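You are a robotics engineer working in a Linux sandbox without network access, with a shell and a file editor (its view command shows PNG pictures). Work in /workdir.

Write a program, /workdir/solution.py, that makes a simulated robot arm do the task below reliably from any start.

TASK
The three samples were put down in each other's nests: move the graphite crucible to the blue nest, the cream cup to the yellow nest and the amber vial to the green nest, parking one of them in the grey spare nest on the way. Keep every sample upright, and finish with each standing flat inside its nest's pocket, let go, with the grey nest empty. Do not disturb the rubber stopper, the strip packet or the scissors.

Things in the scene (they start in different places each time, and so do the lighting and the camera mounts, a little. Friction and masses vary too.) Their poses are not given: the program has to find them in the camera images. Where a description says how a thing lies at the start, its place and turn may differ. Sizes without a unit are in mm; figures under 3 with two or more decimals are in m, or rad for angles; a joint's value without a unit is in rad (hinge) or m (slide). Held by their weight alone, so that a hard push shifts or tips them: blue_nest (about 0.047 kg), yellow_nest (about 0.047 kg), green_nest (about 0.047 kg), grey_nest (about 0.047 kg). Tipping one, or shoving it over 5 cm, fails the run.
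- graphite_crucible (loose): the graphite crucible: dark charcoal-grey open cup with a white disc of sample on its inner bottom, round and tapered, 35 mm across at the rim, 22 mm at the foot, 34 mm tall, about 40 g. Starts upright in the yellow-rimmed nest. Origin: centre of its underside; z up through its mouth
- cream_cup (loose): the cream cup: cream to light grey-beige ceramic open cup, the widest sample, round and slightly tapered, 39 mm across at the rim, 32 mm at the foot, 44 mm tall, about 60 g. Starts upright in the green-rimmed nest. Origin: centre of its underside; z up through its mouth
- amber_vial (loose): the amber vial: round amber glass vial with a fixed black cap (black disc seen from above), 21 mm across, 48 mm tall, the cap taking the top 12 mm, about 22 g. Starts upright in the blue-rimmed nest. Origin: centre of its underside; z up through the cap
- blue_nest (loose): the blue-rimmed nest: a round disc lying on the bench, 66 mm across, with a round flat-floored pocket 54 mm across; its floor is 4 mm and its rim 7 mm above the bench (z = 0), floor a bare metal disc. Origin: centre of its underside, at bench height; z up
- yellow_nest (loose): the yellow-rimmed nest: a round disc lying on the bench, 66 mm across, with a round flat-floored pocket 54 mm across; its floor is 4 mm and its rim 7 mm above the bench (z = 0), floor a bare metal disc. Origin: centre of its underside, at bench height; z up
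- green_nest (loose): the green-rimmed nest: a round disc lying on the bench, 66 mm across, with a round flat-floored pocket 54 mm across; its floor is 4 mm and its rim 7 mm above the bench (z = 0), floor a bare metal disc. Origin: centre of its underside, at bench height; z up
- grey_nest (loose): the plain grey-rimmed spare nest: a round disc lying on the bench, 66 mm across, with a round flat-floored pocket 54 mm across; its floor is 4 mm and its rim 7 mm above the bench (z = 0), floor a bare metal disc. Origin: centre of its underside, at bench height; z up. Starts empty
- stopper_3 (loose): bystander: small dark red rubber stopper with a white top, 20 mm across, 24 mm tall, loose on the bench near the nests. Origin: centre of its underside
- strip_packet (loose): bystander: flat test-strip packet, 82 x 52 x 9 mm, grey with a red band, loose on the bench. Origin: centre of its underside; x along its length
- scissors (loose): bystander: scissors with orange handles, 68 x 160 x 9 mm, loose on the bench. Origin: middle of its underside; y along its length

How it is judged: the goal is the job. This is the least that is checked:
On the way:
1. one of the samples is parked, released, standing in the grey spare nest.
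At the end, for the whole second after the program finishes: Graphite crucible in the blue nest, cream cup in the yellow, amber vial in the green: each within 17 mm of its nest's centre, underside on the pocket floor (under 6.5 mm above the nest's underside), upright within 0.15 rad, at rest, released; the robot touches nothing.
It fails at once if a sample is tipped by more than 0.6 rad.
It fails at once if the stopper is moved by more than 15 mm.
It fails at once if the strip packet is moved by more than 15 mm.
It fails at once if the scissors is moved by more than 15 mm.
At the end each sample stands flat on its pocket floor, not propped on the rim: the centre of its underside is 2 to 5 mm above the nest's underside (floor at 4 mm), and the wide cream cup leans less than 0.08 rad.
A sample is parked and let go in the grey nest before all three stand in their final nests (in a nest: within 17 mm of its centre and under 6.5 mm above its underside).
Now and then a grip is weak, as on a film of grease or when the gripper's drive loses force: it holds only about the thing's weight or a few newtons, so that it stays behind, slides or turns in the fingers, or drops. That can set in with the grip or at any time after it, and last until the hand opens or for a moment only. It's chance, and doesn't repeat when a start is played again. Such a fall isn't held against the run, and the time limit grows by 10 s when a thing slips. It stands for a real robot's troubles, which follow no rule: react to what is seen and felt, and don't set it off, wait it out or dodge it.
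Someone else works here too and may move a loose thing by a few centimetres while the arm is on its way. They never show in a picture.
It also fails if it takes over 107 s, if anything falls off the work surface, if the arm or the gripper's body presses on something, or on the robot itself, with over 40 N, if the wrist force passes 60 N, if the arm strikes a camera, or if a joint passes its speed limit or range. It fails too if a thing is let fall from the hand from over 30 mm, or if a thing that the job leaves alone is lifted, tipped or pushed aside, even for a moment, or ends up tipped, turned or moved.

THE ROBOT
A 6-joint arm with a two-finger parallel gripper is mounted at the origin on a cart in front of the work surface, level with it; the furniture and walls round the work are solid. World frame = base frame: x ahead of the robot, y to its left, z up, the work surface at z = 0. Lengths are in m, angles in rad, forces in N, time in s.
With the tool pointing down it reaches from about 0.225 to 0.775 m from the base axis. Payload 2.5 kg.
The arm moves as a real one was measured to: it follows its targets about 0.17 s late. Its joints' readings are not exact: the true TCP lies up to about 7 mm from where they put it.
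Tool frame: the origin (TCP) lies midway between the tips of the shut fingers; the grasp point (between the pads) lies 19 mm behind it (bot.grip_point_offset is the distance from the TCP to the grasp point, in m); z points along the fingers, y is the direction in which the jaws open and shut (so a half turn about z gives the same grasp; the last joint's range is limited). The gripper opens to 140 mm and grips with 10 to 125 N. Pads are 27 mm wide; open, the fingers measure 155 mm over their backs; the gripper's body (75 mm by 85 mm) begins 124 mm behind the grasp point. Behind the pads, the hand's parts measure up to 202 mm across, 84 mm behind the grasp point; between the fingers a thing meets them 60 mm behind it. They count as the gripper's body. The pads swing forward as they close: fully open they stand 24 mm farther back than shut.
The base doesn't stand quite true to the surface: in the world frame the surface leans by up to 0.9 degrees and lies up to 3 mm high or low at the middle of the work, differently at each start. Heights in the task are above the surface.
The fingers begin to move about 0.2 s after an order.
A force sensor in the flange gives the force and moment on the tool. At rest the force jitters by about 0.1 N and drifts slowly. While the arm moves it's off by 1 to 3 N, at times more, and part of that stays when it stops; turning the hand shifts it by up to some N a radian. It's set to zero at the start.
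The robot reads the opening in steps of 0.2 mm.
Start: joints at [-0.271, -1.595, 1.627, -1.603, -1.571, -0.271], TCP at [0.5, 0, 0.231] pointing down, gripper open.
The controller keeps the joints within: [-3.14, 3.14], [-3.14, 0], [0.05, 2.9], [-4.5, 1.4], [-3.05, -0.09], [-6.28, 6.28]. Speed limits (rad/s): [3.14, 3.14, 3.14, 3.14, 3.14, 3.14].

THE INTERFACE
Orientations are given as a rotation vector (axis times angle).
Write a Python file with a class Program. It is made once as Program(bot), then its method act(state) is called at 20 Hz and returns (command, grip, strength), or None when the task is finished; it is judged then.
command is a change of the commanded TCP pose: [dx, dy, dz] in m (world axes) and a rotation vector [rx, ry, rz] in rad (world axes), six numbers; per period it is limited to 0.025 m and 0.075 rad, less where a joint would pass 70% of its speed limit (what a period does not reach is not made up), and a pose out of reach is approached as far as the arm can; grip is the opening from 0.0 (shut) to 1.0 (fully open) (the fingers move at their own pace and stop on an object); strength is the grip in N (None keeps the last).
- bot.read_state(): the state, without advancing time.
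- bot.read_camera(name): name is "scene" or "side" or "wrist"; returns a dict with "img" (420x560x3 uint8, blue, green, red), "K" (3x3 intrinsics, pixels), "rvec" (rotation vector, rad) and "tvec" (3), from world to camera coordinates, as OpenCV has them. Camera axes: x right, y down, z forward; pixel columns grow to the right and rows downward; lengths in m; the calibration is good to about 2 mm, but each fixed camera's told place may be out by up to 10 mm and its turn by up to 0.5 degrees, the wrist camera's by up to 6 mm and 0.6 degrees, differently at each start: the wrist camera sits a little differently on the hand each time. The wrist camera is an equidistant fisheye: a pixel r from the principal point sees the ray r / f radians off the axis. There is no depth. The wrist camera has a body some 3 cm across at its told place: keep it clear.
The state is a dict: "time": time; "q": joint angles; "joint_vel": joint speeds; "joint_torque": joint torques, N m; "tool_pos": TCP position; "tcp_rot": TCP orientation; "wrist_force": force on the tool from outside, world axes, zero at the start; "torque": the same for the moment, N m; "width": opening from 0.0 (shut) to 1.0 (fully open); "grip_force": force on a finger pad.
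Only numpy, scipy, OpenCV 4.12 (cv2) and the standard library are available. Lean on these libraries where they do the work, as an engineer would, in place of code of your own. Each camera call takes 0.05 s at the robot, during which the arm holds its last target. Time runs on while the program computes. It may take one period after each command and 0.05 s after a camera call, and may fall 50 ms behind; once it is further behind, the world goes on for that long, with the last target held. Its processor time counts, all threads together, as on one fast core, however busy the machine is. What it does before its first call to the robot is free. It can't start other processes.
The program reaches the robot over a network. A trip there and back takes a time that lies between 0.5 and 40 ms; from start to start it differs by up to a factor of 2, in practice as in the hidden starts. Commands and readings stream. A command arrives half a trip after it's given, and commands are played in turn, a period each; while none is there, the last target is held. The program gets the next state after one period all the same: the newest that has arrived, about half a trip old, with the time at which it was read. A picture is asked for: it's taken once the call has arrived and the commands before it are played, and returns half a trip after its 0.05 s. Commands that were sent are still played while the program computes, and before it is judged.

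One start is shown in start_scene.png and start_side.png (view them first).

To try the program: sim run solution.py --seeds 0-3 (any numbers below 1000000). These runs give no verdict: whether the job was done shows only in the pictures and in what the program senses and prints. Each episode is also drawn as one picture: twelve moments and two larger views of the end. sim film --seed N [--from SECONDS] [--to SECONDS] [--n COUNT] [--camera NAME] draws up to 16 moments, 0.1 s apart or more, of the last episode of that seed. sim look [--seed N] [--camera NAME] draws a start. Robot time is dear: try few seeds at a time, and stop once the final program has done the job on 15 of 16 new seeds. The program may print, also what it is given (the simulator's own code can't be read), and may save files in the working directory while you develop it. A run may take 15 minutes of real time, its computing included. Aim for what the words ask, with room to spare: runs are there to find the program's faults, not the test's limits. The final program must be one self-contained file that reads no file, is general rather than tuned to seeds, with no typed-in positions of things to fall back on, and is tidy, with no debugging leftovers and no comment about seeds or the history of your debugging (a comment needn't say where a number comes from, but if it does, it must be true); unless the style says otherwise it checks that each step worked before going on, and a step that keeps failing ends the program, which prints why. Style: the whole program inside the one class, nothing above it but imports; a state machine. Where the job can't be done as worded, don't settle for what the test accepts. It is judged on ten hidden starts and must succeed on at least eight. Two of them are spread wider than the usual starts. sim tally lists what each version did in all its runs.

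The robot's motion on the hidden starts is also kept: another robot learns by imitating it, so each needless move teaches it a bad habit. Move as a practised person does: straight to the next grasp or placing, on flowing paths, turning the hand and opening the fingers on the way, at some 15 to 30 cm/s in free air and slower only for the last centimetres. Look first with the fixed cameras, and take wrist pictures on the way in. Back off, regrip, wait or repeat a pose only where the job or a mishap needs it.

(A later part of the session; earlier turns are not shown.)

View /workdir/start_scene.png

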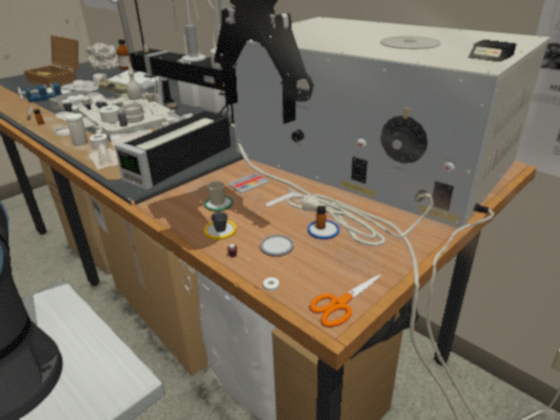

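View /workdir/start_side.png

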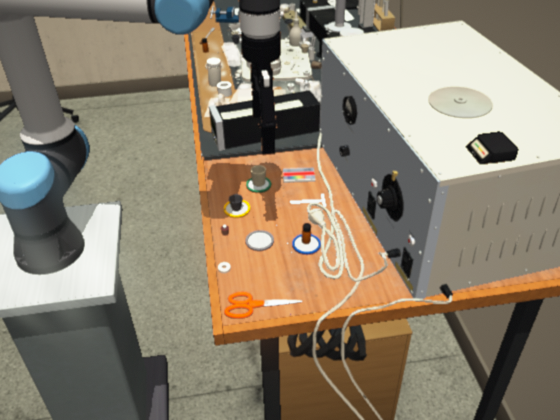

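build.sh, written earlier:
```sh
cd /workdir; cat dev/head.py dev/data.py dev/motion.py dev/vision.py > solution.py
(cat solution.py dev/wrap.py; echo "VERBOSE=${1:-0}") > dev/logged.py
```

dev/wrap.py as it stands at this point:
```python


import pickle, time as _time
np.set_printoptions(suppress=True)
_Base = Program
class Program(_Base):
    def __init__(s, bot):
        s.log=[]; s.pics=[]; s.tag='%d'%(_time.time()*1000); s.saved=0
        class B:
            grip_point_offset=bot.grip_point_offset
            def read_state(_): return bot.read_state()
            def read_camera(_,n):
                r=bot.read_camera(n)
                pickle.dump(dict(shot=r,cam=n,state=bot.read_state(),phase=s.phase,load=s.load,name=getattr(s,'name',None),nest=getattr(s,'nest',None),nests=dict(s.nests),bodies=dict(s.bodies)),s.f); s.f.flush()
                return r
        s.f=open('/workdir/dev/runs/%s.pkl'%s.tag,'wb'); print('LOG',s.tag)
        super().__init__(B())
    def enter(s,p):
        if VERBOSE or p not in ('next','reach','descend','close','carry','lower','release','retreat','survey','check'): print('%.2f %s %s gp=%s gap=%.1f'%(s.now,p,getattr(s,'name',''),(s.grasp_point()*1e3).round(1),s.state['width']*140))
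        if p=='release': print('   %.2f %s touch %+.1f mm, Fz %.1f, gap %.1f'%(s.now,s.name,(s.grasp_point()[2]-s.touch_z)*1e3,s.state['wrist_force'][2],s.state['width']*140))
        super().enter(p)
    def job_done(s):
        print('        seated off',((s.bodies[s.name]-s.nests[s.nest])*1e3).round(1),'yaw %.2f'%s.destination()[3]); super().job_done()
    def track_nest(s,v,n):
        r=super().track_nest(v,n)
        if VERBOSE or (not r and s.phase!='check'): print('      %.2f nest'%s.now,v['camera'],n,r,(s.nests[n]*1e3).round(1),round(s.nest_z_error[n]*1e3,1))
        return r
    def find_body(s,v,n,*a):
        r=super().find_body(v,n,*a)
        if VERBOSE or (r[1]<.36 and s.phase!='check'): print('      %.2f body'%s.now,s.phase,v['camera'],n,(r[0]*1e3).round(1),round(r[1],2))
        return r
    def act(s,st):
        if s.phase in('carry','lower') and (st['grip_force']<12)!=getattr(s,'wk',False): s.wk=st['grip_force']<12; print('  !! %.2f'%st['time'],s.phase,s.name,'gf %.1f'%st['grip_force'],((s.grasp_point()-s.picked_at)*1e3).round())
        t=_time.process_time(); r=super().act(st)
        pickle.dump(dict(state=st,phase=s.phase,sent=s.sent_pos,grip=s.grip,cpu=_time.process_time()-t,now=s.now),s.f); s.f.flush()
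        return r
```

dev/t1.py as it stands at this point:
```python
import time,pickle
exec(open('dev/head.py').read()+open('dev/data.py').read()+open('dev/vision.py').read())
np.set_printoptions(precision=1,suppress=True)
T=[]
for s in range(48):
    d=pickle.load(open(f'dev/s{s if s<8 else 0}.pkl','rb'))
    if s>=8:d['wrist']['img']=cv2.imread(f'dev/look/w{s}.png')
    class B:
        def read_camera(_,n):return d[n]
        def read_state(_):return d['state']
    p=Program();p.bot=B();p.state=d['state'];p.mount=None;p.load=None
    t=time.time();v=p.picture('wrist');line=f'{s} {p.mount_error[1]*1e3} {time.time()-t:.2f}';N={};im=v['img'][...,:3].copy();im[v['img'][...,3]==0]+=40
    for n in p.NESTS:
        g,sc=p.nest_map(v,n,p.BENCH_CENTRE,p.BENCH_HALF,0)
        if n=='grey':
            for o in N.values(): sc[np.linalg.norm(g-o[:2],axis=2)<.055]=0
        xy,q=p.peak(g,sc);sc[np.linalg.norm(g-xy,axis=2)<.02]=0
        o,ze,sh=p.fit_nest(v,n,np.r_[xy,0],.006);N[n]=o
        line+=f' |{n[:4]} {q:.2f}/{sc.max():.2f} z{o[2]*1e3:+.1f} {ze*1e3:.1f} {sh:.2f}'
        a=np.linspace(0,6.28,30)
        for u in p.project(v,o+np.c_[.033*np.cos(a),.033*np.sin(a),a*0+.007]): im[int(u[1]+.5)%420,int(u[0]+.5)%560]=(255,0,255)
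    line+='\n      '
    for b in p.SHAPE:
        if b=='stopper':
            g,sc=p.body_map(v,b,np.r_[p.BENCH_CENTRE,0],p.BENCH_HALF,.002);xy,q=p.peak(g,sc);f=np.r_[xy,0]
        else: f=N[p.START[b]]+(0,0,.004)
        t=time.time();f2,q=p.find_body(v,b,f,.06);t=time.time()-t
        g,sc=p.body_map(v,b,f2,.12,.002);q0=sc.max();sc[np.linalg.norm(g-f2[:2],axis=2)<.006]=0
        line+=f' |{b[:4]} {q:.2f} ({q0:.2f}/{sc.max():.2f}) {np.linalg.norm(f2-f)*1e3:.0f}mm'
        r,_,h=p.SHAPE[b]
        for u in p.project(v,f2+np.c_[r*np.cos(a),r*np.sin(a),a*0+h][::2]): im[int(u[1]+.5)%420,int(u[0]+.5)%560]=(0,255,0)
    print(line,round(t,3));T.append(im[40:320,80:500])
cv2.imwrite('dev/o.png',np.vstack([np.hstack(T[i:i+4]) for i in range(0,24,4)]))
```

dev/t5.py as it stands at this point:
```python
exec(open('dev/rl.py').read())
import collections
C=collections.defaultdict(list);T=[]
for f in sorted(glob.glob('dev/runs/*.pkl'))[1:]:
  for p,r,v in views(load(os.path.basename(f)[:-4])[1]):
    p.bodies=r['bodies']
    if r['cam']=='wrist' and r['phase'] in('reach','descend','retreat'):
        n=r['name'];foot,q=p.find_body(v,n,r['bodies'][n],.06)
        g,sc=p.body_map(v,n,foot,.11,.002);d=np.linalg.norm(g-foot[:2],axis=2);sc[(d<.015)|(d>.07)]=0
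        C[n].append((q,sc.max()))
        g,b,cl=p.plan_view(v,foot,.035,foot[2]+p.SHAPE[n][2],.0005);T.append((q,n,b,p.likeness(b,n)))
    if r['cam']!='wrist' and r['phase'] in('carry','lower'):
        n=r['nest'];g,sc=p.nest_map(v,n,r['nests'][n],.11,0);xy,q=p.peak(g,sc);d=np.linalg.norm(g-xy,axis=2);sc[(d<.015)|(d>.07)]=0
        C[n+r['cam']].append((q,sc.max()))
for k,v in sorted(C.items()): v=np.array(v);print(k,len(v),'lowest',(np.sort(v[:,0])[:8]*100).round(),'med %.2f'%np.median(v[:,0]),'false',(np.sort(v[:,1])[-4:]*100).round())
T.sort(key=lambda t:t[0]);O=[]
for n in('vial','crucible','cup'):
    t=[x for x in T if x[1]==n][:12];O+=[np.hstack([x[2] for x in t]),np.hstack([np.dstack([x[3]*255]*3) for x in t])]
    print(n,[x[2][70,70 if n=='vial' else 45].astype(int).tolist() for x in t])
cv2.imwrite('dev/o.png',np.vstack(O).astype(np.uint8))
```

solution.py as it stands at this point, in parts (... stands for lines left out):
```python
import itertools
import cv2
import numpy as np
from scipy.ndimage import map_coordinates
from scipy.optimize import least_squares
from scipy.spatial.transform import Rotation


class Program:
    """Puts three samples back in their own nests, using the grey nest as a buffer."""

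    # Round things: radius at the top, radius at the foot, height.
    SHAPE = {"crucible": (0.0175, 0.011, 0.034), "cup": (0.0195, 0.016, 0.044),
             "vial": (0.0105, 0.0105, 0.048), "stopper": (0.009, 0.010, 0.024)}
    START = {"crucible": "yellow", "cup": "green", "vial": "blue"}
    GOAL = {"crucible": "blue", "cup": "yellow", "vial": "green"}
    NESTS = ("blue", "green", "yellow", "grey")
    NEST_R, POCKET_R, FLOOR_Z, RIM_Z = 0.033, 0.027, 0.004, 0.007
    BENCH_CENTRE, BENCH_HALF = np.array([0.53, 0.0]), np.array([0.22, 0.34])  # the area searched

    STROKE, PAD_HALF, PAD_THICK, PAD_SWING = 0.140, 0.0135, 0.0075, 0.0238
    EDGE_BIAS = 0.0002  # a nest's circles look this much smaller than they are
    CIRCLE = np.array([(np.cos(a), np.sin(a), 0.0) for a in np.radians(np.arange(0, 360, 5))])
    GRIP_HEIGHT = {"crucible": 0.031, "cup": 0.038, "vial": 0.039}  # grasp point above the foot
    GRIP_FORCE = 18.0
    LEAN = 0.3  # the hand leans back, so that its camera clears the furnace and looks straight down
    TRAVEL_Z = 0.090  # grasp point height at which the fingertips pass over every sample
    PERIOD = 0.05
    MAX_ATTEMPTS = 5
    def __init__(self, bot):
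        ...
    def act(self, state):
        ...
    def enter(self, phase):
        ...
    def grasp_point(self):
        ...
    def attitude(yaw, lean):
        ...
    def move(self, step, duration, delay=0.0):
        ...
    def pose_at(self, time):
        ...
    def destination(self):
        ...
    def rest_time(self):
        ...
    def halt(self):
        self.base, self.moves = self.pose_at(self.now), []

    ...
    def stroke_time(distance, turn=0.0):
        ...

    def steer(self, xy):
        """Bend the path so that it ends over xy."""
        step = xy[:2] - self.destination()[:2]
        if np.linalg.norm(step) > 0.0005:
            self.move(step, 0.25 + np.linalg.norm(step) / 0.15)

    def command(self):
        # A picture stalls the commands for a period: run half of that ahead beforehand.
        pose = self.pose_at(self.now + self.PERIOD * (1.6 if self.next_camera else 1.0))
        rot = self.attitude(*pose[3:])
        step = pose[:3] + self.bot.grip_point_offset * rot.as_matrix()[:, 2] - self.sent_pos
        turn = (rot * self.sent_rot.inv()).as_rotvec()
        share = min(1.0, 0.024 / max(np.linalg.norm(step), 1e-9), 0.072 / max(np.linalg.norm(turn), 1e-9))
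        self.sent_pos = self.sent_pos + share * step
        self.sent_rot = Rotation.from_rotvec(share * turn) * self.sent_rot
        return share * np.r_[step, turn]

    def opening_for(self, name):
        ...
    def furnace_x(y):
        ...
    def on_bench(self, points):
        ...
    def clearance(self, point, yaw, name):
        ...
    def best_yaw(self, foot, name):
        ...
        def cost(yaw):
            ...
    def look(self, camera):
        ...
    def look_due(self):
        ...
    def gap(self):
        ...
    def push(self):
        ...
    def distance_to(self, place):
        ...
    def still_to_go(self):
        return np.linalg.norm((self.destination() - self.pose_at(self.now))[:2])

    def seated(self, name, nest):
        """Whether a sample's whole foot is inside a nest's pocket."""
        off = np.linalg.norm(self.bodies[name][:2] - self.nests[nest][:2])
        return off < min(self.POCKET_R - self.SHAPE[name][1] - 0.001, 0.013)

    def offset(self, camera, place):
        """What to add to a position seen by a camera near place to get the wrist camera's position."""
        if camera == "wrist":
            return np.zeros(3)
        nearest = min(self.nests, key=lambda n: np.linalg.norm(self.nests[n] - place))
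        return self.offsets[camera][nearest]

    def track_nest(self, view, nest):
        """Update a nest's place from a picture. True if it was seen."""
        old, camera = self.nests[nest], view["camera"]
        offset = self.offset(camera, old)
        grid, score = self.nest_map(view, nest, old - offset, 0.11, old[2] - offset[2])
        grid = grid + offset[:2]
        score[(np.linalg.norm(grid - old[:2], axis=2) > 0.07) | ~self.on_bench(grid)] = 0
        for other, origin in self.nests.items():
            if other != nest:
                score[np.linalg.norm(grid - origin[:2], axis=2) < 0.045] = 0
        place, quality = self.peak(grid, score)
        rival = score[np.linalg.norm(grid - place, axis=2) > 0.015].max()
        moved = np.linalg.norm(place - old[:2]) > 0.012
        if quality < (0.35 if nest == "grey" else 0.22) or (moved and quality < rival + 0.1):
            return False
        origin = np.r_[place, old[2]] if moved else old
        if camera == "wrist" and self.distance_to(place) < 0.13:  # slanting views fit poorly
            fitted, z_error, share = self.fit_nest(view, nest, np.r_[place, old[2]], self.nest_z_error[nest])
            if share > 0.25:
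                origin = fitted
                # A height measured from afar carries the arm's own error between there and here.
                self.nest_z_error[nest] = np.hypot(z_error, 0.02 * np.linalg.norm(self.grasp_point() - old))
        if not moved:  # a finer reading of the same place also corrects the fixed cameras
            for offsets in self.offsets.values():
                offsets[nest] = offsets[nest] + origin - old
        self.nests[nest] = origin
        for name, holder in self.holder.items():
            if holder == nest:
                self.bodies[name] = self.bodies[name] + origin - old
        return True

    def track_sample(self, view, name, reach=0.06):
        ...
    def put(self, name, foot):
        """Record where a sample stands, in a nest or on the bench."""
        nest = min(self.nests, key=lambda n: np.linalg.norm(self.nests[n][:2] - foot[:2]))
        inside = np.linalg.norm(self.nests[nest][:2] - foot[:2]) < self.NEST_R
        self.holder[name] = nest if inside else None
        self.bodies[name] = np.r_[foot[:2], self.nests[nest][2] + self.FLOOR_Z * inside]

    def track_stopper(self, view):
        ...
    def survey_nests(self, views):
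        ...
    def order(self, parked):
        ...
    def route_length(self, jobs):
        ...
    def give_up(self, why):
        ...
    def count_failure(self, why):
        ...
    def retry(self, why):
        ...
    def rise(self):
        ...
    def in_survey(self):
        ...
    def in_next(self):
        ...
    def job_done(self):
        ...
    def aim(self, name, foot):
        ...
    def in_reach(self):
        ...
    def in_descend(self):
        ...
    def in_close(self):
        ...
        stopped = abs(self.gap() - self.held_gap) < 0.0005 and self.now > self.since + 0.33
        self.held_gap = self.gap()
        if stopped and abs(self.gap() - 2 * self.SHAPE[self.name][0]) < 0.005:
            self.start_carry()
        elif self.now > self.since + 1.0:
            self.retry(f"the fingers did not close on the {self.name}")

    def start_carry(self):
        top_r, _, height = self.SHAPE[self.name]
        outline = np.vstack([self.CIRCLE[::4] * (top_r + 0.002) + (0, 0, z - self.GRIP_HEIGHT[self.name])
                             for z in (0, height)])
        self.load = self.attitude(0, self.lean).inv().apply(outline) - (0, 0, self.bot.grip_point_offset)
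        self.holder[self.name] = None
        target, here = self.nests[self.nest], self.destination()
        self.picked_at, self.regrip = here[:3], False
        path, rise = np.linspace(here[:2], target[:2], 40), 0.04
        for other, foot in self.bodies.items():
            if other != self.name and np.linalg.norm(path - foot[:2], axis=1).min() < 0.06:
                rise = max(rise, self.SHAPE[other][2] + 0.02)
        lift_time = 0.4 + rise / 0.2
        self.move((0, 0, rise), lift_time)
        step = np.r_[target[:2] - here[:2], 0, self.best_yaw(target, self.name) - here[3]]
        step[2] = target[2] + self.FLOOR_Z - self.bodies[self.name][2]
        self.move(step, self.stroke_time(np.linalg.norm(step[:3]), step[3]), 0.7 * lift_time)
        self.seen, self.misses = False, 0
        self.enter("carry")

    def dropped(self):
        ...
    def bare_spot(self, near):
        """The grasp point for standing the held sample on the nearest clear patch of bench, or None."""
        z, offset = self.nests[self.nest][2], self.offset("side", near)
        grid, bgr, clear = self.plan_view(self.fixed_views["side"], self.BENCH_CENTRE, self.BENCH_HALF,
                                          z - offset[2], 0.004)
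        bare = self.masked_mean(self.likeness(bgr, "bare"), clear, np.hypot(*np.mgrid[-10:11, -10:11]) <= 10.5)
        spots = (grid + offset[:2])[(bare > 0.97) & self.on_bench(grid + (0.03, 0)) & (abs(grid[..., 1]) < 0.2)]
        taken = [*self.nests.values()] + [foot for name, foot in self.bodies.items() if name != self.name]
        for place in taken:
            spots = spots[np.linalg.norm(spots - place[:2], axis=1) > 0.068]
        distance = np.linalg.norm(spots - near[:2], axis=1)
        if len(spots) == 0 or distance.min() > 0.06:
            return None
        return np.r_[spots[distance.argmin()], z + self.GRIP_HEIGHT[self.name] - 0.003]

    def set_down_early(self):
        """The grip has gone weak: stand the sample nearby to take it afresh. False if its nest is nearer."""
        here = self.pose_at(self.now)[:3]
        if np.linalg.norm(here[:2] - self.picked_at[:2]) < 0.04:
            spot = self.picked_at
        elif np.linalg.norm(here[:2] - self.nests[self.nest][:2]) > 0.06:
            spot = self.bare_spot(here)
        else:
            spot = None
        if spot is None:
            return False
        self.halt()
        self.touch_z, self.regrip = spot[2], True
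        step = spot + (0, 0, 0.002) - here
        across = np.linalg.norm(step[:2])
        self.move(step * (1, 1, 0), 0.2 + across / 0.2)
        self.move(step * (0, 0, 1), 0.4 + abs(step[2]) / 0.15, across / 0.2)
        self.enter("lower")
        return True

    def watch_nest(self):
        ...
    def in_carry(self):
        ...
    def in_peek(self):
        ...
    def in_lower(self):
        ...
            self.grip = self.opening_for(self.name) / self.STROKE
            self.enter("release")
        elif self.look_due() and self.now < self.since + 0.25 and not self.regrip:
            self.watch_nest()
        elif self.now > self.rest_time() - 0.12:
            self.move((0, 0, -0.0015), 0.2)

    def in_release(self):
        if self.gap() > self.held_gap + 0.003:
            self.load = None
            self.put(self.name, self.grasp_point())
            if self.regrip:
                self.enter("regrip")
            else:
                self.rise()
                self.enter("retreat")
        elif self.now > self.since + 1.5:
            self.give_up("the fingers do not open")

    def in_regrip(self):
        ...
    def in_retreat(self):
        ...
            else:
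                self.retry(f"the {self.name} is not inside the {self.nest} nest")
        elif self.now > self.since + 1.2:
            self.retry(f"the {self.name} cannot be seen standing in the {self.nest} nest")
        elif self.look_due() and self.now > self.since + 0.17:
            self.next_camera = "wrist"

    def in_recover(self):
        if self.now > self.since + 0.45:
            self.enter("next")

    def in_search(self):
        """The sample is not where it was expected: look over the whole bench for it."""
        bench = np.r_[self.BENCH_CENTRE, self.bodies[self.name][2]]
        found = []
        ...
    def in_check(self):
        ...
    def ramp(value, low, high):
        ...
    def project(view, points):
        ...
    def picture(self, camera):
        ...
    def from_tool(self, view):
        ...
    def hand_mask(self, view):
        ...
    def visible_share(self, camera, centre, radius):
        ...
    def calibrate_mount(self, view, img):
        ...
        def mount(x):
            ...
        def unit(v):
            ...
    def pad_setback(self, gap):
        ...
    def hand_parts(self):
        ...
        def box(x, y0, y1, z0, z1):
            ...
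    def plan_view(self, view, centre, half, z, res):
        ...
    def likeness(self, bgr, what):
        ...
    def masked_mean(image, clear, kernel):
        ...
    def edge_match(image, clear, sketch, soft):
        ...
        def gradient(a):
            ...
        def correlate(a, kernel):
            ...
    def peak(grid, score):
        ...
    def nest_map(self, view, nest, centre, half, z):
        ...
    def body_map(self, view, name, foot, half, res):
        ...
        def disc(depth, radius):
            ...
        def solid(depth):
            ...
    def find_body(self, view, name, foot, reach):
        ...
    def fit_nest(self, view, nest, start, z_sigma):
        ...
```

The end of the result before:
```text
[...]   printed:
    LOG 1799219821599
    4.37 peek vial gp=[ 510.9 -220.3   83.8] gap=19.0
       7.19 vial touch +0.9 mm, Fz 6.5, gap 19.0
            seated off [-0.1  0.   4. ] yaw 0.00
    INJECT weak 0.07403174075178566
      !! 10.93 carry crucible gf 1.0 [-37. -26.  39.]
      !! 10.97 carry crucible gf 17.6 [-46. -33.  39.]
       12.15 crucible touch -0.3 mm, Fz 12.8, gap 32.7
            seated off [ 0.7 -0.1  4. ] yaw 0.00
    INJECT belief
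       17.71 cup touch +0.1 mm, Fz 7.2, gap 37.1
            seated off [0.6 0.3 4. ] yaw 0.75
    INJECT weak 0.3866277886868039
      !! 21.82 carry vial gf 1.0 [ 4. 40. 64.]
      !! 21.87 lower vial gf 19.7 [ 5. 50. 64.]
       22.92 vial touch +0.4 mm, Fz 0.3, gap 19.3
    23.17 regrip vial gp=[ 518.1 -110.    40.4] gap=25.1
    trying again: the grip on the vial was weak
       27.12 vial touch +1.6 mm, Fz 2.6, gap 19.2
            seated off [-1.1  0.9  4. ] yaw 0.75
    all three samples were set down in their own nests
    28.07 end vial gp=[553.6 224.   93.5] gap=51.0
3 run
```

```bash
cd /workdir; python3 - <<'E'
def sub(s,a,b):
    assert s.count(a)==1,(s.count(a),a); return s.replace(a,b)
s=open('dev/motion.py').read()
s=sub(s,'''    def offset(self''','''    def nearest_nest(self, place):
        return min(self.nests, key=lambda nest: np.linalg.norm(self.nests[nest][:2] - place[:2]))

    def offset(self''')
s=sub(s,'''        nearest = min(self.nests, key=lambda n: np.linalg.norm(self.nests[n] - place))
        return self.offsets[camera][nearest]''','''        return self.offsets[camera][self.nearest_nest(place)]''')
s=sub(s,"nest = min(self.nests, key=lambda n: np.linalg.norm(self.nests[n][:2] - foot[:2]))","nest = self.nearest_nest(foot)")
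s=sub(s,"z, offset = self.nests[self.nest][2]","z, offset = self.nests[self.nearest_nest(near)][2]")
open('dev/motion.py','w').write(s)
s=open('dev/wrap.py').read()
s=sub(s,"        r=super().track_nest(v,n)\n","        old=s.nests[n].copy(); r=super().track_nest(v,n)\n        if v['camera']!='wrist' and r and np.linalg.norm(s.pk[0]-old[:2])>.004: print('      shift',v['camera'],n,((s.pk[0]-old[:2])*1e3).round(1))\n")
s=sub(s,"    def find_body","    def peak(s,*a):\n        s.pk=_Base.peak(*a); return s.pk\n    def find_body")
open('dev/wrap.py','w').write(s)
E
sh dev/build.sh 0; sim run dev/logged.py --seeds 32-35 | grep -v drawn | tee dev/last.txt
cat > dev/pl.py <<'E'
exec(open('dev/rl.py').read())
L,P=load(sys.argv[1]);t=np.array([r['state']['time'] for r in L]);p=np.array([r['state']['tool_pos'] for r in L]);w=np.array([r['state']['width'] for r in L])
v=np.linalg.norm(np.diff(p,axis=0),axis=1)/np.diff(t);im=np.full((900,1800,3),255,np.uint8)
def pl(x,y,c): cv2.polylines(im,[np.c_[x,y].astype(np.int32)],0,c,1,cv2.LINE_AA)
for k in range(5): cv2.line(im,(0,450-k*100),(1800,450-k*100),(220,220,220))
pl((t[1:]+t[:-1])*37,450-v*1000,(0,0,200));pl(t*74,450-p[:,2]*1000,(200,0,0));pl(t*74,450-w*140,(0,150,0))
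s=np.r_[0,np.cumsum(np.linalg.norm(np.diff(p[:,:2],axis=0),axis=1))];pl(s*1200+10,880-p[:,2]*1200,(0,0,0))
cv2.imwrite('dev/o.png',im);print('still',np.diff(t)[v<.005].sum(),'of',t[-1],'pics',len(P),'maxcpu',sorted(r['cpu'] for r in L)[-3:])
E
python3 dev/pl.py $(grep LOG dev/last.txt | head -1 | awk '{print $2}')
```

View /workdir/dev/o.png

```text
seed 32: ran (24.43 s, 0.44 s of it while the program computed)
  peaks (forces smoothed over 0.04 s; joint_speed as a share of its limit): {'wrist_N': 14.45, 'joint_speed': 0.39}
  printed:
    LOG 1799219947288
       5.30 crucible touch -2.9 mm, Fz 7.6, gap 32.8
            seated off [ 2.6 -2.6  4. ] yaw 0.00
       10.75 cup touch +1.6 mm, Fz 7.8, gap 37.1
            seated off [-0.1  0.1  4. ] yaw 0.00
       15.50 vial touch -2.2 mm, Fz 6.6, gap 19.2
            seated off [4.2 0.5 4. ] yaw 0.00
       22.05 crucible touch -0.7 mm, Fz 6.9, gap 32.8
            seated off [ 0.6 -0.   4. ] yaw 0.00
    all three samples were set down in their own nests
    22.99 end crucible gp=[469.9 171.3  92. ] gap=65.0
seed 33: ran (24.79 s, 0.59 s of it while the program computed)
  peaks (forces smoothed over 0.04 s; joint_speed as a share of its limit): {'wrist_N': 15.34, 'joint_speed': 0.4}; upsets: ['grey_nest was moved 18 mm at 1.5 s']
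  printed:
    LOG 1799219947606
       4.99 vial touch -1.5 mm, Fz 4.8, gap 19.2
            seated off [ 0.3 -0.7  4. ] yaw 0.00
       10.33 crucible touch +0.7 mm, Fz 3.0, gap 32.7
            seated off [ 0.3 -0.   4. ] yaw 0.00
       15.68 cup touch +0.9 mm, Fz 8.7, gap 37.1
            seated off [ 2.  -1.4  4. ] yaw 0.00
       22.43 vial touch -1.2 mm, Fz 9.7, gap 19.2
            seated off [0.1 0.7 4. ] yaw 0.00
    all three samples were set down in their own nests
    23.38 end vial gp=[439.  170.5  92.4] gap=51.0
seed 34: ran (21.85 s, 0.62 s of it while the program computed)
  peaks (forces smoothed over 0.04 s; joint_speed as a share of its limit): {'wrist_N': 17.84, 'joint_speed': 0.43}
  printed:
    LOG 1799219947325
       4.92 vial touch +1.8 mm, Fz 11.6, gap 19.0
            seated off [ 0.5 -0.8  4. ] yaw 0.00
       9.37 crucible touch +0.4 mm, Fz 10.4, gap 32.5
            seated off [0.3 0.1 4. ] yaw 0.00
       14.30 cup touch +0.3 mm, Fz 10.0, gap 36.8
            seated off [ 0.5 -0.2  4. ] yaw 0.00
       19.49 vial touch +1.9 mm, Fz 9.8, gap 19.0
            seated off [0.6 0.2 4. ] yaw 0.00
    all three samples were set down in their own nests
    20.43 end vial gp=[551.6 174.3  89.4] gap=51.0
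seed 35: ran (27.59 s, 0.57 s of it while the program computed)
  peaks (forces smoothed over 0.04 s; joint_speed as a share of its limit): {'wrist_N': 16.98, 'joint_speed': 0.42}; upsets: ['grey_nest was moved 22 mm at 1.1 s']
  printed:
    LOG 1799219947169
       4.58 crucible touch -0.3 mm, Fz 11.5, gap 32.8
            seated off [ 1.  -0.8  4. ] yaw 0.00
       10.12 cup touch +0.8 mm, Fz 8.0, gap 36.9
            seated off [1.  0.8 4. ] yaw 0.75
      !! 13.73 carry vial gf 4.9 [-0.  0. 17.]
       14.68 vial touch +0.1 mm, Fz 0.6, gap 20.5
    14.93 regrip vial gp=[ 493.6 -250.9   43.3] gap=28.4
    trying again: the grip on the vial was weak
      !! 15.75 carry vial gf 19.9 [ 0. -0.  0.]
       19.44 vial touch +1.5 mm, Fz 6.1, gap 19.2
            seated off [-0.7 -0.4  4. ] yaw 0.75
       25.22 crucible touch -0.7 mm, Fz 10.5, gap 32.7
            seated off [ 0.6 -0.3  4. ] yaw 0.75
    all three samples were set down in their own nests
    26.17 end crucible gp=[ 500.8 -250.9   91.7] gap=65.0
4 run
still 2.333299999999996 of 22.8667 pics 35 maxcpu [0.05293973200000002, 0.22630442399999984, 0.5561684170000001]
```

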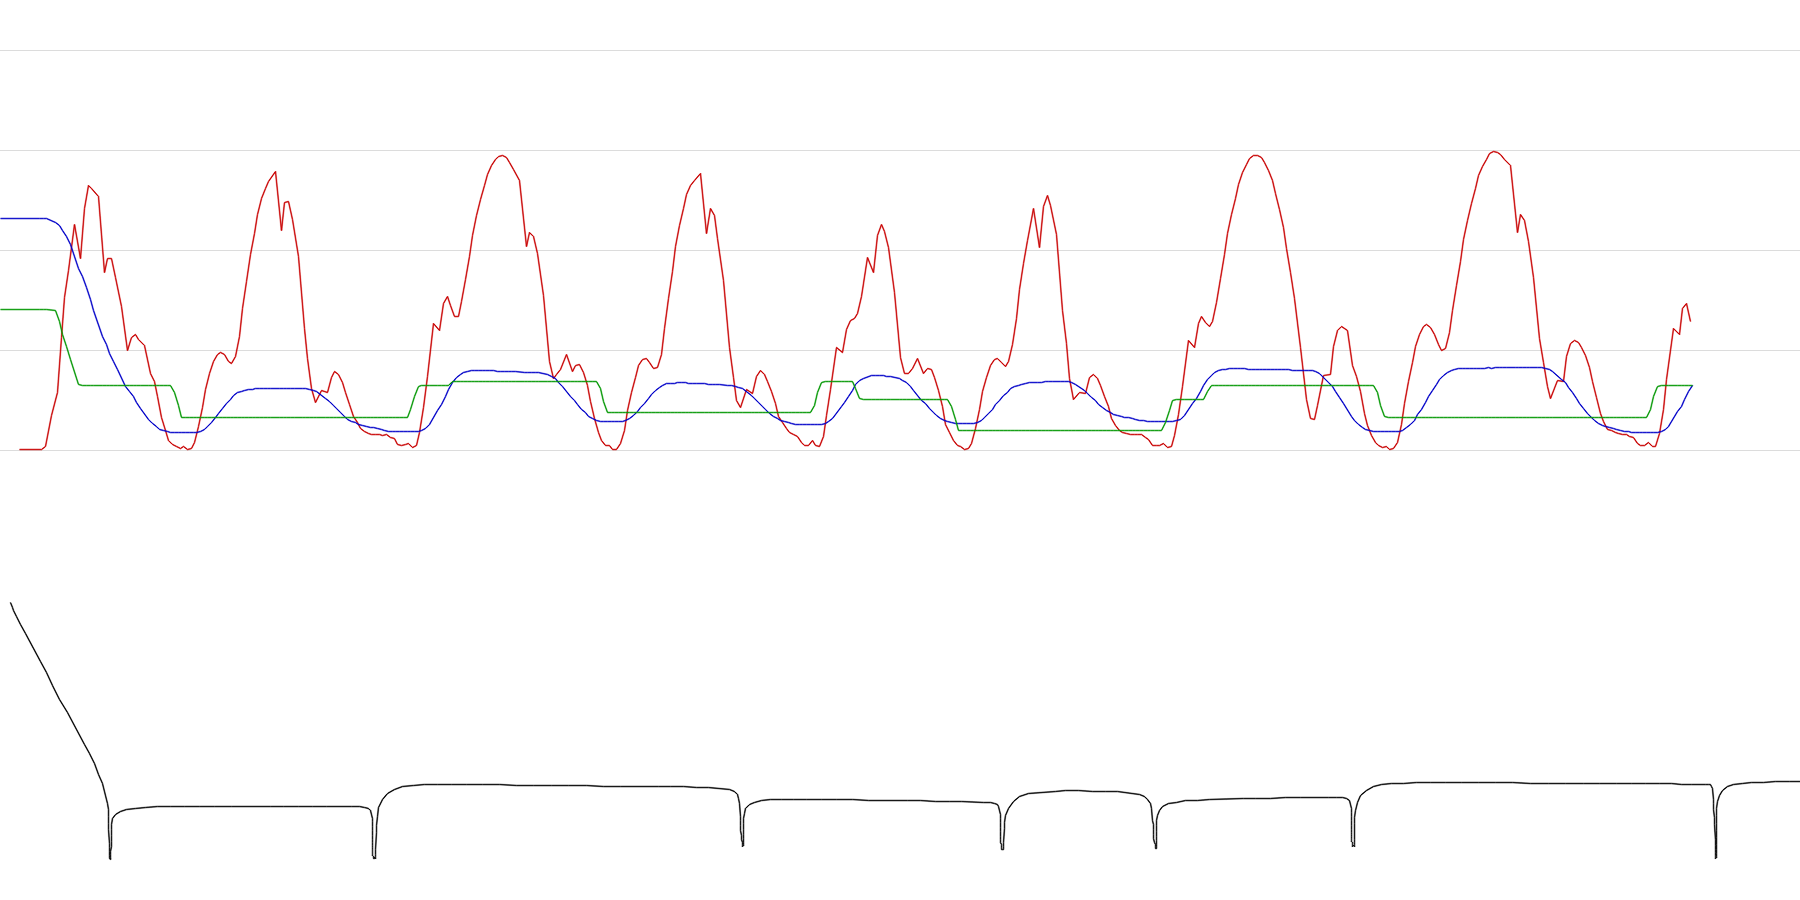

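```bash
cd /workdir; python3 - <<'E'
def sub(s,a,b):
    assert s.count(a)==1,(s.count(a),a); return s.replace(a,b)
s=open('dev/motion.py').read()
s=sub(s,"old[:2]) > 0.012","old[:2]) > 0.010")
s=sub(s,'''        self.base, self.moves = self.pose_at(self.now), []''','''        """Drop all strokes and stop about where the lagging arm is bound to get anyway."""
        self.base, self.moves = self.pose_at(self.now - 0.08), []''')
s=sub(s,"step = spot + (0, 0, 0.002) - here","step = spot + (0, 0, 0.002) - self.base[:3]")
s=sub(s,"    def in_release(self):\n",'    def in_release(self):\n        """Wait until the fingers have left the sample."""\n')
s=sub(s,"    def in_recover(self):\n",'    def in_recover(self):\n        """Let the fingers rise clear before the hand moves sideways."""\n')
s=sub(s,"    def start_carry(self):\n",'    def start_carry(self):\n        """Lift and set off for the nest, low unless something stands in the way."""\n')
s=sub(s,"    def command(self):\n",'    def command(self):\n        """The step from the TCP pose sent so far to the planned one."""\n')
s=sub(s,'"""The grip has gone weak: stand the sample nearby to take it afresh. False if its nest is nearer."""','"""The grip has gone weak: stand the sample nearby to take it afresh. False to carry on instead."""')
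open('dev/motion.py','w').write(s)
s=open('dev/data.py').read()
s=sub(s,'''    """Puts three samples back in their own nests, using the grey nest as a buffer."""''','''    """Puts three samples back in their own nests, using the grey nest as a buffer.

    A state machine, one in_<state> method for each state:
        survey, then for each of four moves
        next > reach > descend > close > carry > lower > release > retreat, then check.
    Mishaps lead through regrip (weak grip), recover (failed step), search (sample not
    where expected) or peek (nest not seen). A move that keeps failing ends the program.
    """''')
open('dev/data.py','w').write(s)
E
sh dev/build.sh 0
cat > dev/t8.py <<'E'
exec(open('dev/rl.py').read())
out=[]
for f in sorted(glob.glob('dev/runs/*.pkl'))[1:]:
    V={}
    for p,r,v in views(load(os.path.basename(f)[:-4])[1][:3]): V[r['cam']]=v
    rec=[]
    def pk(g,s):
        xy,q=Program.peak(g,s);rec.append((q,s[np.linalg.norm(g-xy,axis=2)>.04].max()));return xy,q
    p.peak=pk;p.nest_z_error={};p.survey_nests(V);out.append([rec[i] for i in(0,4,8,12)])
o=np.array(out);print(len(o),'min vote',o[...,0].min(0),'max rival',o[...,1].max(0),'min margin',(o[...,0]-o[...,1]).min(0))
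E
python3 dev/t8.py; python3 -m pyflakes solution.py 2>/dev/null; awk 'length>120' solution.py; sed -n '1,/--- cameras/p' solution.py | sed -n '150,620p'
```

```text
28 min vote [1.7 1.8 2.  3.1] max rival [1.  1.  1.  0.6] min margin [1.4 1.2 1.3 2.9]
                top_r, foot_r, height = self.SHAPE[other]
                room.append(np.maximum(np.linalg.norm(p[:, :2] - foot[:2], axis=1) - max(top_r, foot_r),
                                       p[:, 2] - foot[2] - height))
        return (np.array(room) - radius).min(axis=1)

    def best_yaw(self, foot, name):
        """The smallest turn of the hand that leaves it room around a sample standing at foot."""
        point, present = foot + (0, 0, self.GRIP_HEIGHT[name]), self.destination()[3]

        def cost(yaw):
            crowding = np.maximum(0.018 - self.clearance(point, yaw, name), 0).sum()
            return abs(yaw - present) + 0.3 * abs(yaw) + 150 * crowding

        return min(np.r_[present, np.linspace(-1.5, 1.5, 13)], key=cost)

    # ------------------------------------------------------------------ keeping track

    def look(self, camera):
        view = self.picture(camera)
        self.now = self.last_look = self.state["time"]
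        return view

    def look_due(self):
        return self.now > self.last_look + 0.18

    def gap(self):
        return self.state["width"] * self.STROKE

    def push(self):
        """Rise of the upward force on the hand over its recent level."""
        return self.forces[-1] - np.median(self.forces)

    def distance_to(self, place):
        return np.linalg.norm(self.grasp_point()[:2] - place[:2])

    def still_to_go(self):
        return np.linalg.norm((self.destination() - self.pose_at(self.now))[:2])

    def seated(self, name, nest):
        """Whether a sample's whole foot is inside a nest's pocket."""
        off = np.linalg.norm(self.bodies[name][:2] - self.nests[nest][:2])
        return off < min(self.POCKET_R - self.SHAPE[name][1] - 0.001, 0.013)

    def nearest_nest(self, place):
        return min(self.nests, key=lambda nest: np.linalg.norm(self.nests[nest][:2] - place[:2]))

    def offset(self, camera, place):
        """What to add to a position seen by a camera near place to get the wrist camera's position."""
        if camera == "wrist":
            return np.zeros(3)
        return self.offsets[camera][self.nearest_nest(place)]

    def track_nest(self, view, nest):
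        """Update a nest's place from a picture. True if it was seen."""
        old, camera = self.nests[nest], view["camera"]
        offset = self.offset(camera, old)
        grid, score = self.nest_map(view, nest, old - offset, 0.11, old[2] - offset[2])
        grid = grid + offset[:2]
        score[(np.linalg.norm(grid - old[:2], axis=2) > 0.07) | ~self.on_bench(grid)] = 0
        for other, origin in self.nests.items():
            if other != nest:
                score[np.linalg.norm(grid - origin[:2], axis=2) < 0.045] = 0
        place, quality = self.peak(grid, score)
        rival = score[np.linalg.norm(grid - place, axis=2) > 0.015].max()
        moved = np.linalg.norm(place - old[:2]) > 0.010
        if quality < (0.35 if nest == "grey" else 0.22) or (moved and quality < rival + 0.1):
            return False
        origin = np.r_[place, old[2]] if moved else old
        if camera == "wrist" and self.distance_to(place) < 0.13:  # slanting views fit poorly
            fitted, z_error, share = self.fit_nest(view, nest, np.r_[place, old[2]], self.nest_z_error[nest])
            if share > 0.25:
                origin = fitted
                # A height measured from afar carries the arm's own error between there and here.
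                self.nest_z_error[nest] = np.hypot(z_error, 0.02 * np.linalg.norm(self.grasp_point() - old))
        if not moved:  # a finer reading of the same place also corrects the fixed cameras
            for offsets in self.offsets.values():
                offsets[nest] = offsets[nest] + origin - old
        self.nests[nest] = origin
        for name, holder in self.holder.items():
            if holder == nest:
                self.bodies[name] = self.bodies[name] + origin - old
        return True

    def track_sample(self, view, name, reach=0.06):
        """Update a standing sample's place from a wrist picture. True if it was seen."""
        for nest in self.NESTS:
            if np.linalg.norm(self.nests[nest][:2] - self.bodies[name][:2]) < 0.06:
                self.track_nest(view, nest)
        guess = self.bodies[name]
        foot, quality = self.find_body(view, name, guess, reach)
        if quality < (0.27 if np.linalg.norm(foot - guess) < 0.012 else 0.42):
            return False
        self.put(name, foot)
        return True

    def put(self, name, foot):
        """Record where a sample stands, in a nest or on the bench."""
        nest = self.nearest_nest(foot)
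        inside = np.linalg.norm(self.nests[nest][:2] - foot[:2]) < self.NEST_R
        self.holder[name] = nest if inside else None
        self.bodies[name] = np.r_[foot[:2], self.nests[nest][2] + self.FLOOR_Z * inside]

    def track_stopper(self, view):
        if "stopper" in self.bodies and self.distance_to(self.bodies["stopper"]) < 0.15:
            grid, score = self.body_map(view, "stopper", self.bodies["stopper"], 0.07, 0.002)
            place, quality = self.peak(grid, score)
            if quality > 0.25:
                self.bodies["stopper"] = np.r_[place, self.bodies["stopper"][2]]

    def survey_nests(self, views):
        """Find the nests in all three pictures. Returns the name of one that is missing, or None."""
        self.nests, self.offsets, sightings = {}, {}, {}
        trusted = []
        for nest in self.NESTS:
            maps = {}
            for camera, view in views.items():
                grid, maps[camera] = self.nest_map(view, nest, self.BENCH_CENTRE, self.BENCH_HALF, 0.0)
                for other in self.nests.values():
                    maps[camera][np.linalg.norm(grid - other[:2], axis=2) < 0.055] = 0
            # The cameras disagree by up to 2 cm, so each one's votes are spread that far.
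            votes = sum(m + cv2.dilate(m, np.ones((17, 17))) for m in maps.values()) + maps["wrist"]
            rough, quality = self.peak(grid, votes * self.on_bench(grid))
            if quality < 1.0:
                return nest
            near = np.linalg.norm(grid - rough, axis=2) < 0.03
            sightings[nest] = {c: np.r_[self.peak(grid, m * near)[0], 0.0] for c, m in maps.items()}
            self.nests[nest], _, share = self.fit_nest(views["wrist"], nest, sightings[nest]["wrist"], 0.004)
            self.nest_z_error[nest] = 0.004
            if share > 0.3:
                trusted.append(nest)
        if not trusted:
            return "rim of any"
        for camera in ("scene", "side"):
            own = {n: self.nests[n] - sightings[n][camera] for n in trusted}
            usual = np.median(list(own.values()), axis=0)
            self.offsets[camera] = {n: own[n] if n in own and np.linalg.norm(own[n] - usual) < 0.01 else usual
                                    for n in self.NESTS}
        for nest in set(self.NESTS) - set(trusted):
            self.nests[nest] = sightings[nest]["side"] + self.offsets["side"][nest]
        return None

    def order(self, parked):
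        """The moves, as (sample, nest), if the given sample is the one that is parked."""
        jobs, free = [(parked, "grey")], self.START[parked]
        for _ in range(3):
            name = next(n for n in self.GOAL if self.GOAL[n] == free)
            jobs.append((name, free))
            free = self.START[name]
        return jobs

    def route_length(self, jobs):
        where, stops = dict(self.START), [self.base[:2]]
        for name, nest in jobs:
            stops += [self.nests[where[name]][:2], self.nests[nest][:2]]
            where[name] = nest
        return np.linalg.norm(np.diff(stops, axis=0), axis=1).sum()

    # ------------------------------------------------------------------ states

    def give_up(self, why):
        """Stop for good, with the reason."""
        print("stopping:", why)
        self.enter("end")

    def count_failure(self, why):
        """Note a failed try. True if another may follow; otherwise the program stops."""
        self.attempts += 1
        if self.attempts >= self.MAX_ATTEMPTS:
            self.give_up(f"{why}, after {self.attempts} tries")
            return False
        print("trying again:", why)
        return True

    def retry(self, why):
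        """Let go, rise clear and start the present move afresh."""
        if self.count_failure(why):
            self.halt()
            self.load, self.grip = None, self.opening_for(self.name) / self.STROKE
            self.rise()
            self.enter("recover")

    def rise(self):
        step = max(self.bodies[self.name][2] + self.TRAVEL_Z - self.destination()[2], 0.0)
        self.move((0, 0, step), 0.55)

    def in_survey(self):
        """Find everything, and choose which sample to park."""
        views = {camera: self.look(camera) for camera in ("scene", "side", "wrist")}
        self.fixed_views = {camera: views[camera] for camera in ("scene", "side")}
        missing = self.survey_nests(views)
        if missing:
            self.count_failure(f"cannot find the {missing} nest")
            return
        for name, nest in self.START.items():
            self.put(name, self.nests[nest])
        bench = np.r_[self.BENCH_CENTRE, np.mean([origin[2] for origin in self.nests.values()])]
        for camera, least in (("wrist", 0.2), ("side", 0.08)):
            offset = self.offset(camera, bench)
            grid, score = self.body_map(views[camera], "stopper", bench - offset, self.BENCH_HALF, 0.002)
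            place, quality = self.peak(grid, score)
            if quality > least:
                self.bodies["stopper"] = np.r_[place + offset[:2], bench[2]]
                break
        crowding = max(x + 0.07 - self.furnace_x(y) for x, y, _ in self.nests.values())
        self.lean = self.LEAN + np.clip(crowding / 0.2, 0.0, 0.15)
        self.jobs, self.attempts = min((self.order(name) for name in self.START), key=self.route_length), 0
        self.enter("next")

    def in_next(self):
        """Set off for the next sample, shaping the hand on the way."""
        if not self.jobs:
            return self.enter("check")
        self.name, self.nest = self.jobs[0]
        foot = self.bodies[self.name]
        step = np.r_[foot[:2], foot[2] + self.TRAVEL_Z, self.best_yaw(foot, self.name), self.lean] - self.destination()
        self.move(step, self.stroke_time(np.linalg.norm(step[:3]), step[3]))
        self.grip, self.seen = self.opening_for(self.name) / self.STROKE, False
        self.enter("reach")

    def job_done(self):
        self.jobs.pop(0)
        self.attempts = 0
        self.enter("next")
        self.in_next()

    def aim(self, name, foot):
        """Correct the path, and the yaw if need be, for a target that has been seen again."""
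        self.steer(foot)
        turn = self.best_yaw(foot, name) - self.destination()[3]
        if abs(turn) > 0.01:
            self.move((0, 0, 0, turn), self.stroke_time(0, turn))

    def in_reach(self):
        """Travel above the samples; go down once the wrist camera has seen the one wanted."""
        if self.view:
            self.seen = self.track_sample(self.view, self.name, 0.09 if self.attempts else 0.06)
            if self.seen and self.seated(self.name, self.nest):
                return self.job_done()
            self.track_stopper(self.view)
            self.aim(self.name, self.bodies[self.name])
        foot = self.bodies[self.name]
        turned = abs(self.destination() - self.pose_at(self.now))[3] < 0.15
        if self.seen and turned and self.still_to_go() < 0.015:
            self.move((0, 0, foot[2] + self.GRIP_HEIGHT[self.name] - self.destination()[2]), 0.75)
            self.enter("descend")
        elif self.now > max(self.rest_time(), self.since) + 0.8:
            self.enter("search")
        elif self.look_due() and self.distance_to(foot) < 0.11:
            top = foot + (0, 0, self.SHAPE[self.name][2])
            if self.visible_share("wrist", top, self.SHAPE[self.name][0]) > 0.8:
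                self.next_camera = "wrist"

    def in_descend(self):
        """Bring the fingers down around the sample, trimming the aim on the way."""
        if self.push() > 8:
            return self.retry(f"the fingers met something above the {self.name}")
        if self.view:
            aimed = self.destination()[:2]
            if not self.track_sample(self.view, self.name):
                return self.retry(f"the {self.name} went out of sight")
            foot = self.bodies[self.name]
            if np.linalg.norm(foot[:2] - aimed) > 0.012:
                return self.retry(f"the {self.name} was moved")
            self.steer(foot)
            self.move((0, 0, foot[2] + self.GRIP_HEIGHT[self.name] - self.destination()[2]), 0.25)
        elif self.look_due() and self.now < min(self.since + 0.55, self.rest_time() - 0.15):
            self.next_camera = "wrist"
        elif self.now > self.rest_time() - 0.12:
            self.grip, self.held_gap = 0.0, self.gap()
            self.enter("close")

    def in_close(self):
        """Wait for the fingers to stop, and check that they stopped on the sample."""
        stopped = abs(self.gap() - self.held_gap) < 0.0005 and self.now > self.since + 0.33
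        self.held_gap = self.gap()
        if stopped and abs(self.gap() - 2 * self.SHAPE[self.name][0]) < 0.005:
            self.start_carry()
        elif self.now > self.since + 1.0:
            self.retry(f"the fingers did not close on the {self.name}")

    def start_carry(self):
        """Lift and set off for the nest, low unless something stands in the way."""
        top_r, _, height = self.SHAPE[self.name]
        outline = np.vstack([self.CIRCLE[::4] * (top_r + 0.002) + (0, 0, z - self.GRIP_HEIGHT[self.name])
                             for z in (0, height)])
        self.load = self.attitude(0, self.lean).inv().apply(outline) - (0, 0, self.bot.grip_point_offset)
        self.holder[self.name] = None
        target, here = self.nests[self.nest], self.destination()
        self.picked_at, self.regrip = here[:3], False
        path, rise = np.linspace(here[:2], target[:2], 40), 0.04
        for other, foot in self.bodies.items():
            if other != self.name and np.linalg.norm(path - foot[:2], axis=1).min() < 0.06:
                rise = max(rise, self.SHAPE[other][2] + 0.02)
        lift_time = 0.4 + rise / 0.2
        self.move((0, 0, rise), lift_time)
        step = np.r_[target[:2] - here[:2], 0, self.best_yaw(target, self.name) - here[3]]
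        step[2] = target[2] + self.FLOOR_Z - self.bodies[self.name][2]
        self.move(step, self.stroke_time(np.linalg.norm(step[:3]), step[3]), 0.7 * lift_time)
        self.seen, self.misses = False, 0
        self.enter("carry")

    def dropped(self):
        """Start a recovery if the fingers have closed past the sample."""
        if self.gap() > self.held_gap - 0.007:
            return False
        self.put(self.name, self.grasp_point())
        self.retry(f"the {self.name} slipped out of the fingers")
        return True

    def bare_spot(self, near):
        """The grasp point for standing the held sample on the nearest clear patch of bench, or None."""
        z, offset = self.nests[self.nearest_nest(near)][2], self.offset("side", near)
        grid, bgr, clear = self.plan_view(self.fixed_views["side"], self.BENCH_CENTRE, self.BENCH_HALF,
                                          z - offset[2], 0.004)
        bare = self.masked_mean(self.likeness(bgr, "bare"), clear, np.hypot(*np.mgrid[-10:11, -10:11]) <= 10.5)
        spots = (grid + offset[:2])[(bare > 0.97) & self.on_bench(grid + (0.03, 0)) & (abs(grid[..., 1]) < 0.2)]
        taken = [*self.nests.values()] + [foot for name, foot in self.bodies.items() if name != self.name]
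        for place in taken:
            spots = spots[np.linalg.norm(spots - place[:2], axis=1) > 0.068]
        distance = np.linalg.norm(spots - near[:2], axis=1)
        if len(spots) == 0 or distance.min() > 0.06:
            return None
        return np.r_[spots[distance.argmin()], z + self.GRIP_HEIGHT[self.name] - 0.003]

    def set_down_early(self):
        """The grip has gone weak: stand the sample nearby to take it afresh. False to carry on instead."""
        here = self.pose_at(self.now)[:3]
        if np.linalg.norm(here[:2] - self.picked_at[:2]) < 0.04:
            spot = self.picked_at
        elif np.linalg.norm(here[:2] - self.nests[self.nest][:2]) > 0.06:
            spot = self.bare_spot(here)
        else:
            spot = None
        if spot is None:
            return False
        self.halt()
        self.touch_z, self.regrip = spot[2], True
        step = spot + (0, 0, 0.002) - self.base[:3]
        across = np.linalg.norm(step[:2])
        self.move(step * (1, 1, 0), 0.2 + across / 0.2)
        self.move(step * (0, 0, 1), 0.4 + abs(step[2]) / 0.15, across / 0.2)
        self.enter("lower")
        return True

    def watch_nest(self):
        """Ask for a picture of the target nest from the camera that sees it best past the hand."""
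        rim = self.nests[self.nest] + (0, 0, self.RIM_Z)
        merit = {camera: bonus + self.visible_share(camera, rim - self.offset(camera, rim), 0.03)
                 for camera, bonus in (("wrist", 0.25), ("side", 0.2), ("scene", 0.0))}
        self.next_camera = sorted(merit, key=merit.get, reverse=True)[self.misses % 3]

    def in_carry(self):
        """Carry the sample over to its nest; go down once the nest has been seen from close by."""
        if self.dropped():
            return
        if self.state["grip_force"] < 0.3 * self.GRIP_FORCE and self.set_down_early():
            return
        if self.view:
            found = self.track_nest(self.view, self.nest)
            self.misses = 0 if found else self.misses + 1
            self.seen |= found and self.distance_to(self.nests[self.nest]) < 0.09
            self.aim(self.name, self.nests[self.nest])
        target = self.nests[self.nest]
        turned = abs(self.destination() - self.pose_at(self.now))[3] < 0.15
        if self.seen and turned and self.still_to_go() < 0.012:
            self.touch_z = target[2] + self.FLOOR_Z + self.GRIP_HEIGHT[self.name]
            drop = self.touch_z + 0.005 - self.destination()[2]
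            self.move((0, 0, drop), 0.4 + abs(drop) / 0.15)
            self.enter("lower")
        elif not self.seen and self.misses >= 4 and self.now > self.rest_time():
            here = self.destination()
            self.move((0, 0, max(target[2] + self.GRIP_HEIGHT[self.name] + 0.072 - here[2], 0.0)), 0.4)
            self.move((-0.065 * np.cos(here[3]), -0.065 * np.sin(here[3])), 0.6, 0.25)
            self.enter("peek")
        elif self.look_due() and self.distance_to(target) < 0.13 and self.now > self.since + 0.6:
            self.watch_nest()

    def in_peek(self):
        """No camera could make out the nest: look at it with the hand drawn back out of the way."""
        if self.dropped():
            return
        if self.view is None:
            self.next_camera = "wrist" if self.now > self.rest_time() + 0.1 else None
        elif self.track_nest(self.view, self.nest):
            self.aim(self.name, self.nests[self.nest])
            self.seen, self.misses = True, 0
            self.enter("carry")
        else:
            self.count_failure(f"cannot see the {self.nest} nest")

    def in_lower(self):
        """Go down, the last millimetres slowly, until the pocket floor is felt."""
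        if self.dropped():
            return
        height = self.grasp_point()[2] - self.touch_z
        if self.view and not self.regrip and self.track_nest(self.view, self.nest):
            if np.linalg.norm(self.nests[self.nest][:2] - self.destination()[:2]) > 0.008:
                self.halt()
                self.move((0, 0, max(self.touch_z + 0.03 - self.base[2], 0)), 0.3)
                self.enter("carry")
            return self.steer(self.nests[self.nest])
        felt = self.push() > (2.5 if height < 0.008 else 6.0)
        if felt or height < (0.0005 if self.regrip else -0.008):
            self.halt()
            self.base[2] = self.grasp_point()[2]
            self.grip = self.opening_for(self.name) / self.STROKE
            self.enter("release")
        elif self.look_due() and self.now < self.since + 0.25 and not self.regrip:
            self.watch_nest()
        elif self.now > self.rest_time() - 0.12:
            self.move((0, 0, -0.0015), 0.2)

    def in_release(self):
        """Wait until the fingers have left the sample."""
        if self.gap() > self.held_gap + 0.003:
            self.load = None
            self.put(self.name, self.grasp_point())
            if self.regrip:
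                self.enter("regrip")
            else:
                self.rise()
                self.enter("retreat")
        elif self.now > self.since + 1.5:
            self.give_up("the fingers do not open")

    def in_regrip(self):
        """Close again at the same spot, once the open hand has seen the sample standing there."""
        if self.gap() > self.opening_for(self.name) - 0.004:
            if self.count_failure(f"the grip on the {self.name} was weak"):
                self.next_camera = "wrist"
                self.enter("descend")
        elif self.now > self.since + 1.5:
            self.give_up("the fingers do not open")

    def in_retreat(self):
        """Rise from the sample and check that it stands in the pocket."""
        if self.view and self.track_sample(self.view, self.name):
            if self.seated(self.name, self.nest):
                self.job_done()
            else:
                self.retry(f"the {self.name} is not inside the {self.nest} nest")
        elif self.now > self.since + 1.2:
            self.retry(f"the {self.name} cannot be seen standing in the {self.nest} nest")
        elif self.look_due() and self.now > self.since + 0.17:
            self.next_camera = "wrist"

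    def in_recover(self):
        """Let the fingers rise clear before the hand moves sideways."""
        if self.now > self.since + 0.45:
            self.enter("next")

    def in_search(self):
        """The sample is not where it was expected: look over the whole bench for it."""
        bench = np.r_[self.BENCH_CENTRE, self.bodies[self.name][2]]
        found = []
        for camera in ("wrist", "side"):
            view, offset = self.look(camera), self.offset(camera, self.bodies[self.name])
            foot, quality = self.find_body(view, self.name, bench - offset, 0.3)
            found.append((quality, foot + offset))
        quality, foot = max(found, key=lambda entry: entry[0])
        if quality > 0.33:
            self.put(self.name, foot)
        self.retry(f"the {self.name} was not standing where expected")

    def in_check(self):
        """While the hand rises clear, make sure that no sample has been moved out of its nest since."""
        if self.now < self.rest_time():
            return
        views = [self.look(camera) for camera in ("wrist", "side")]
        for name, nest in self.GOAL.items():
            sightings = []
```

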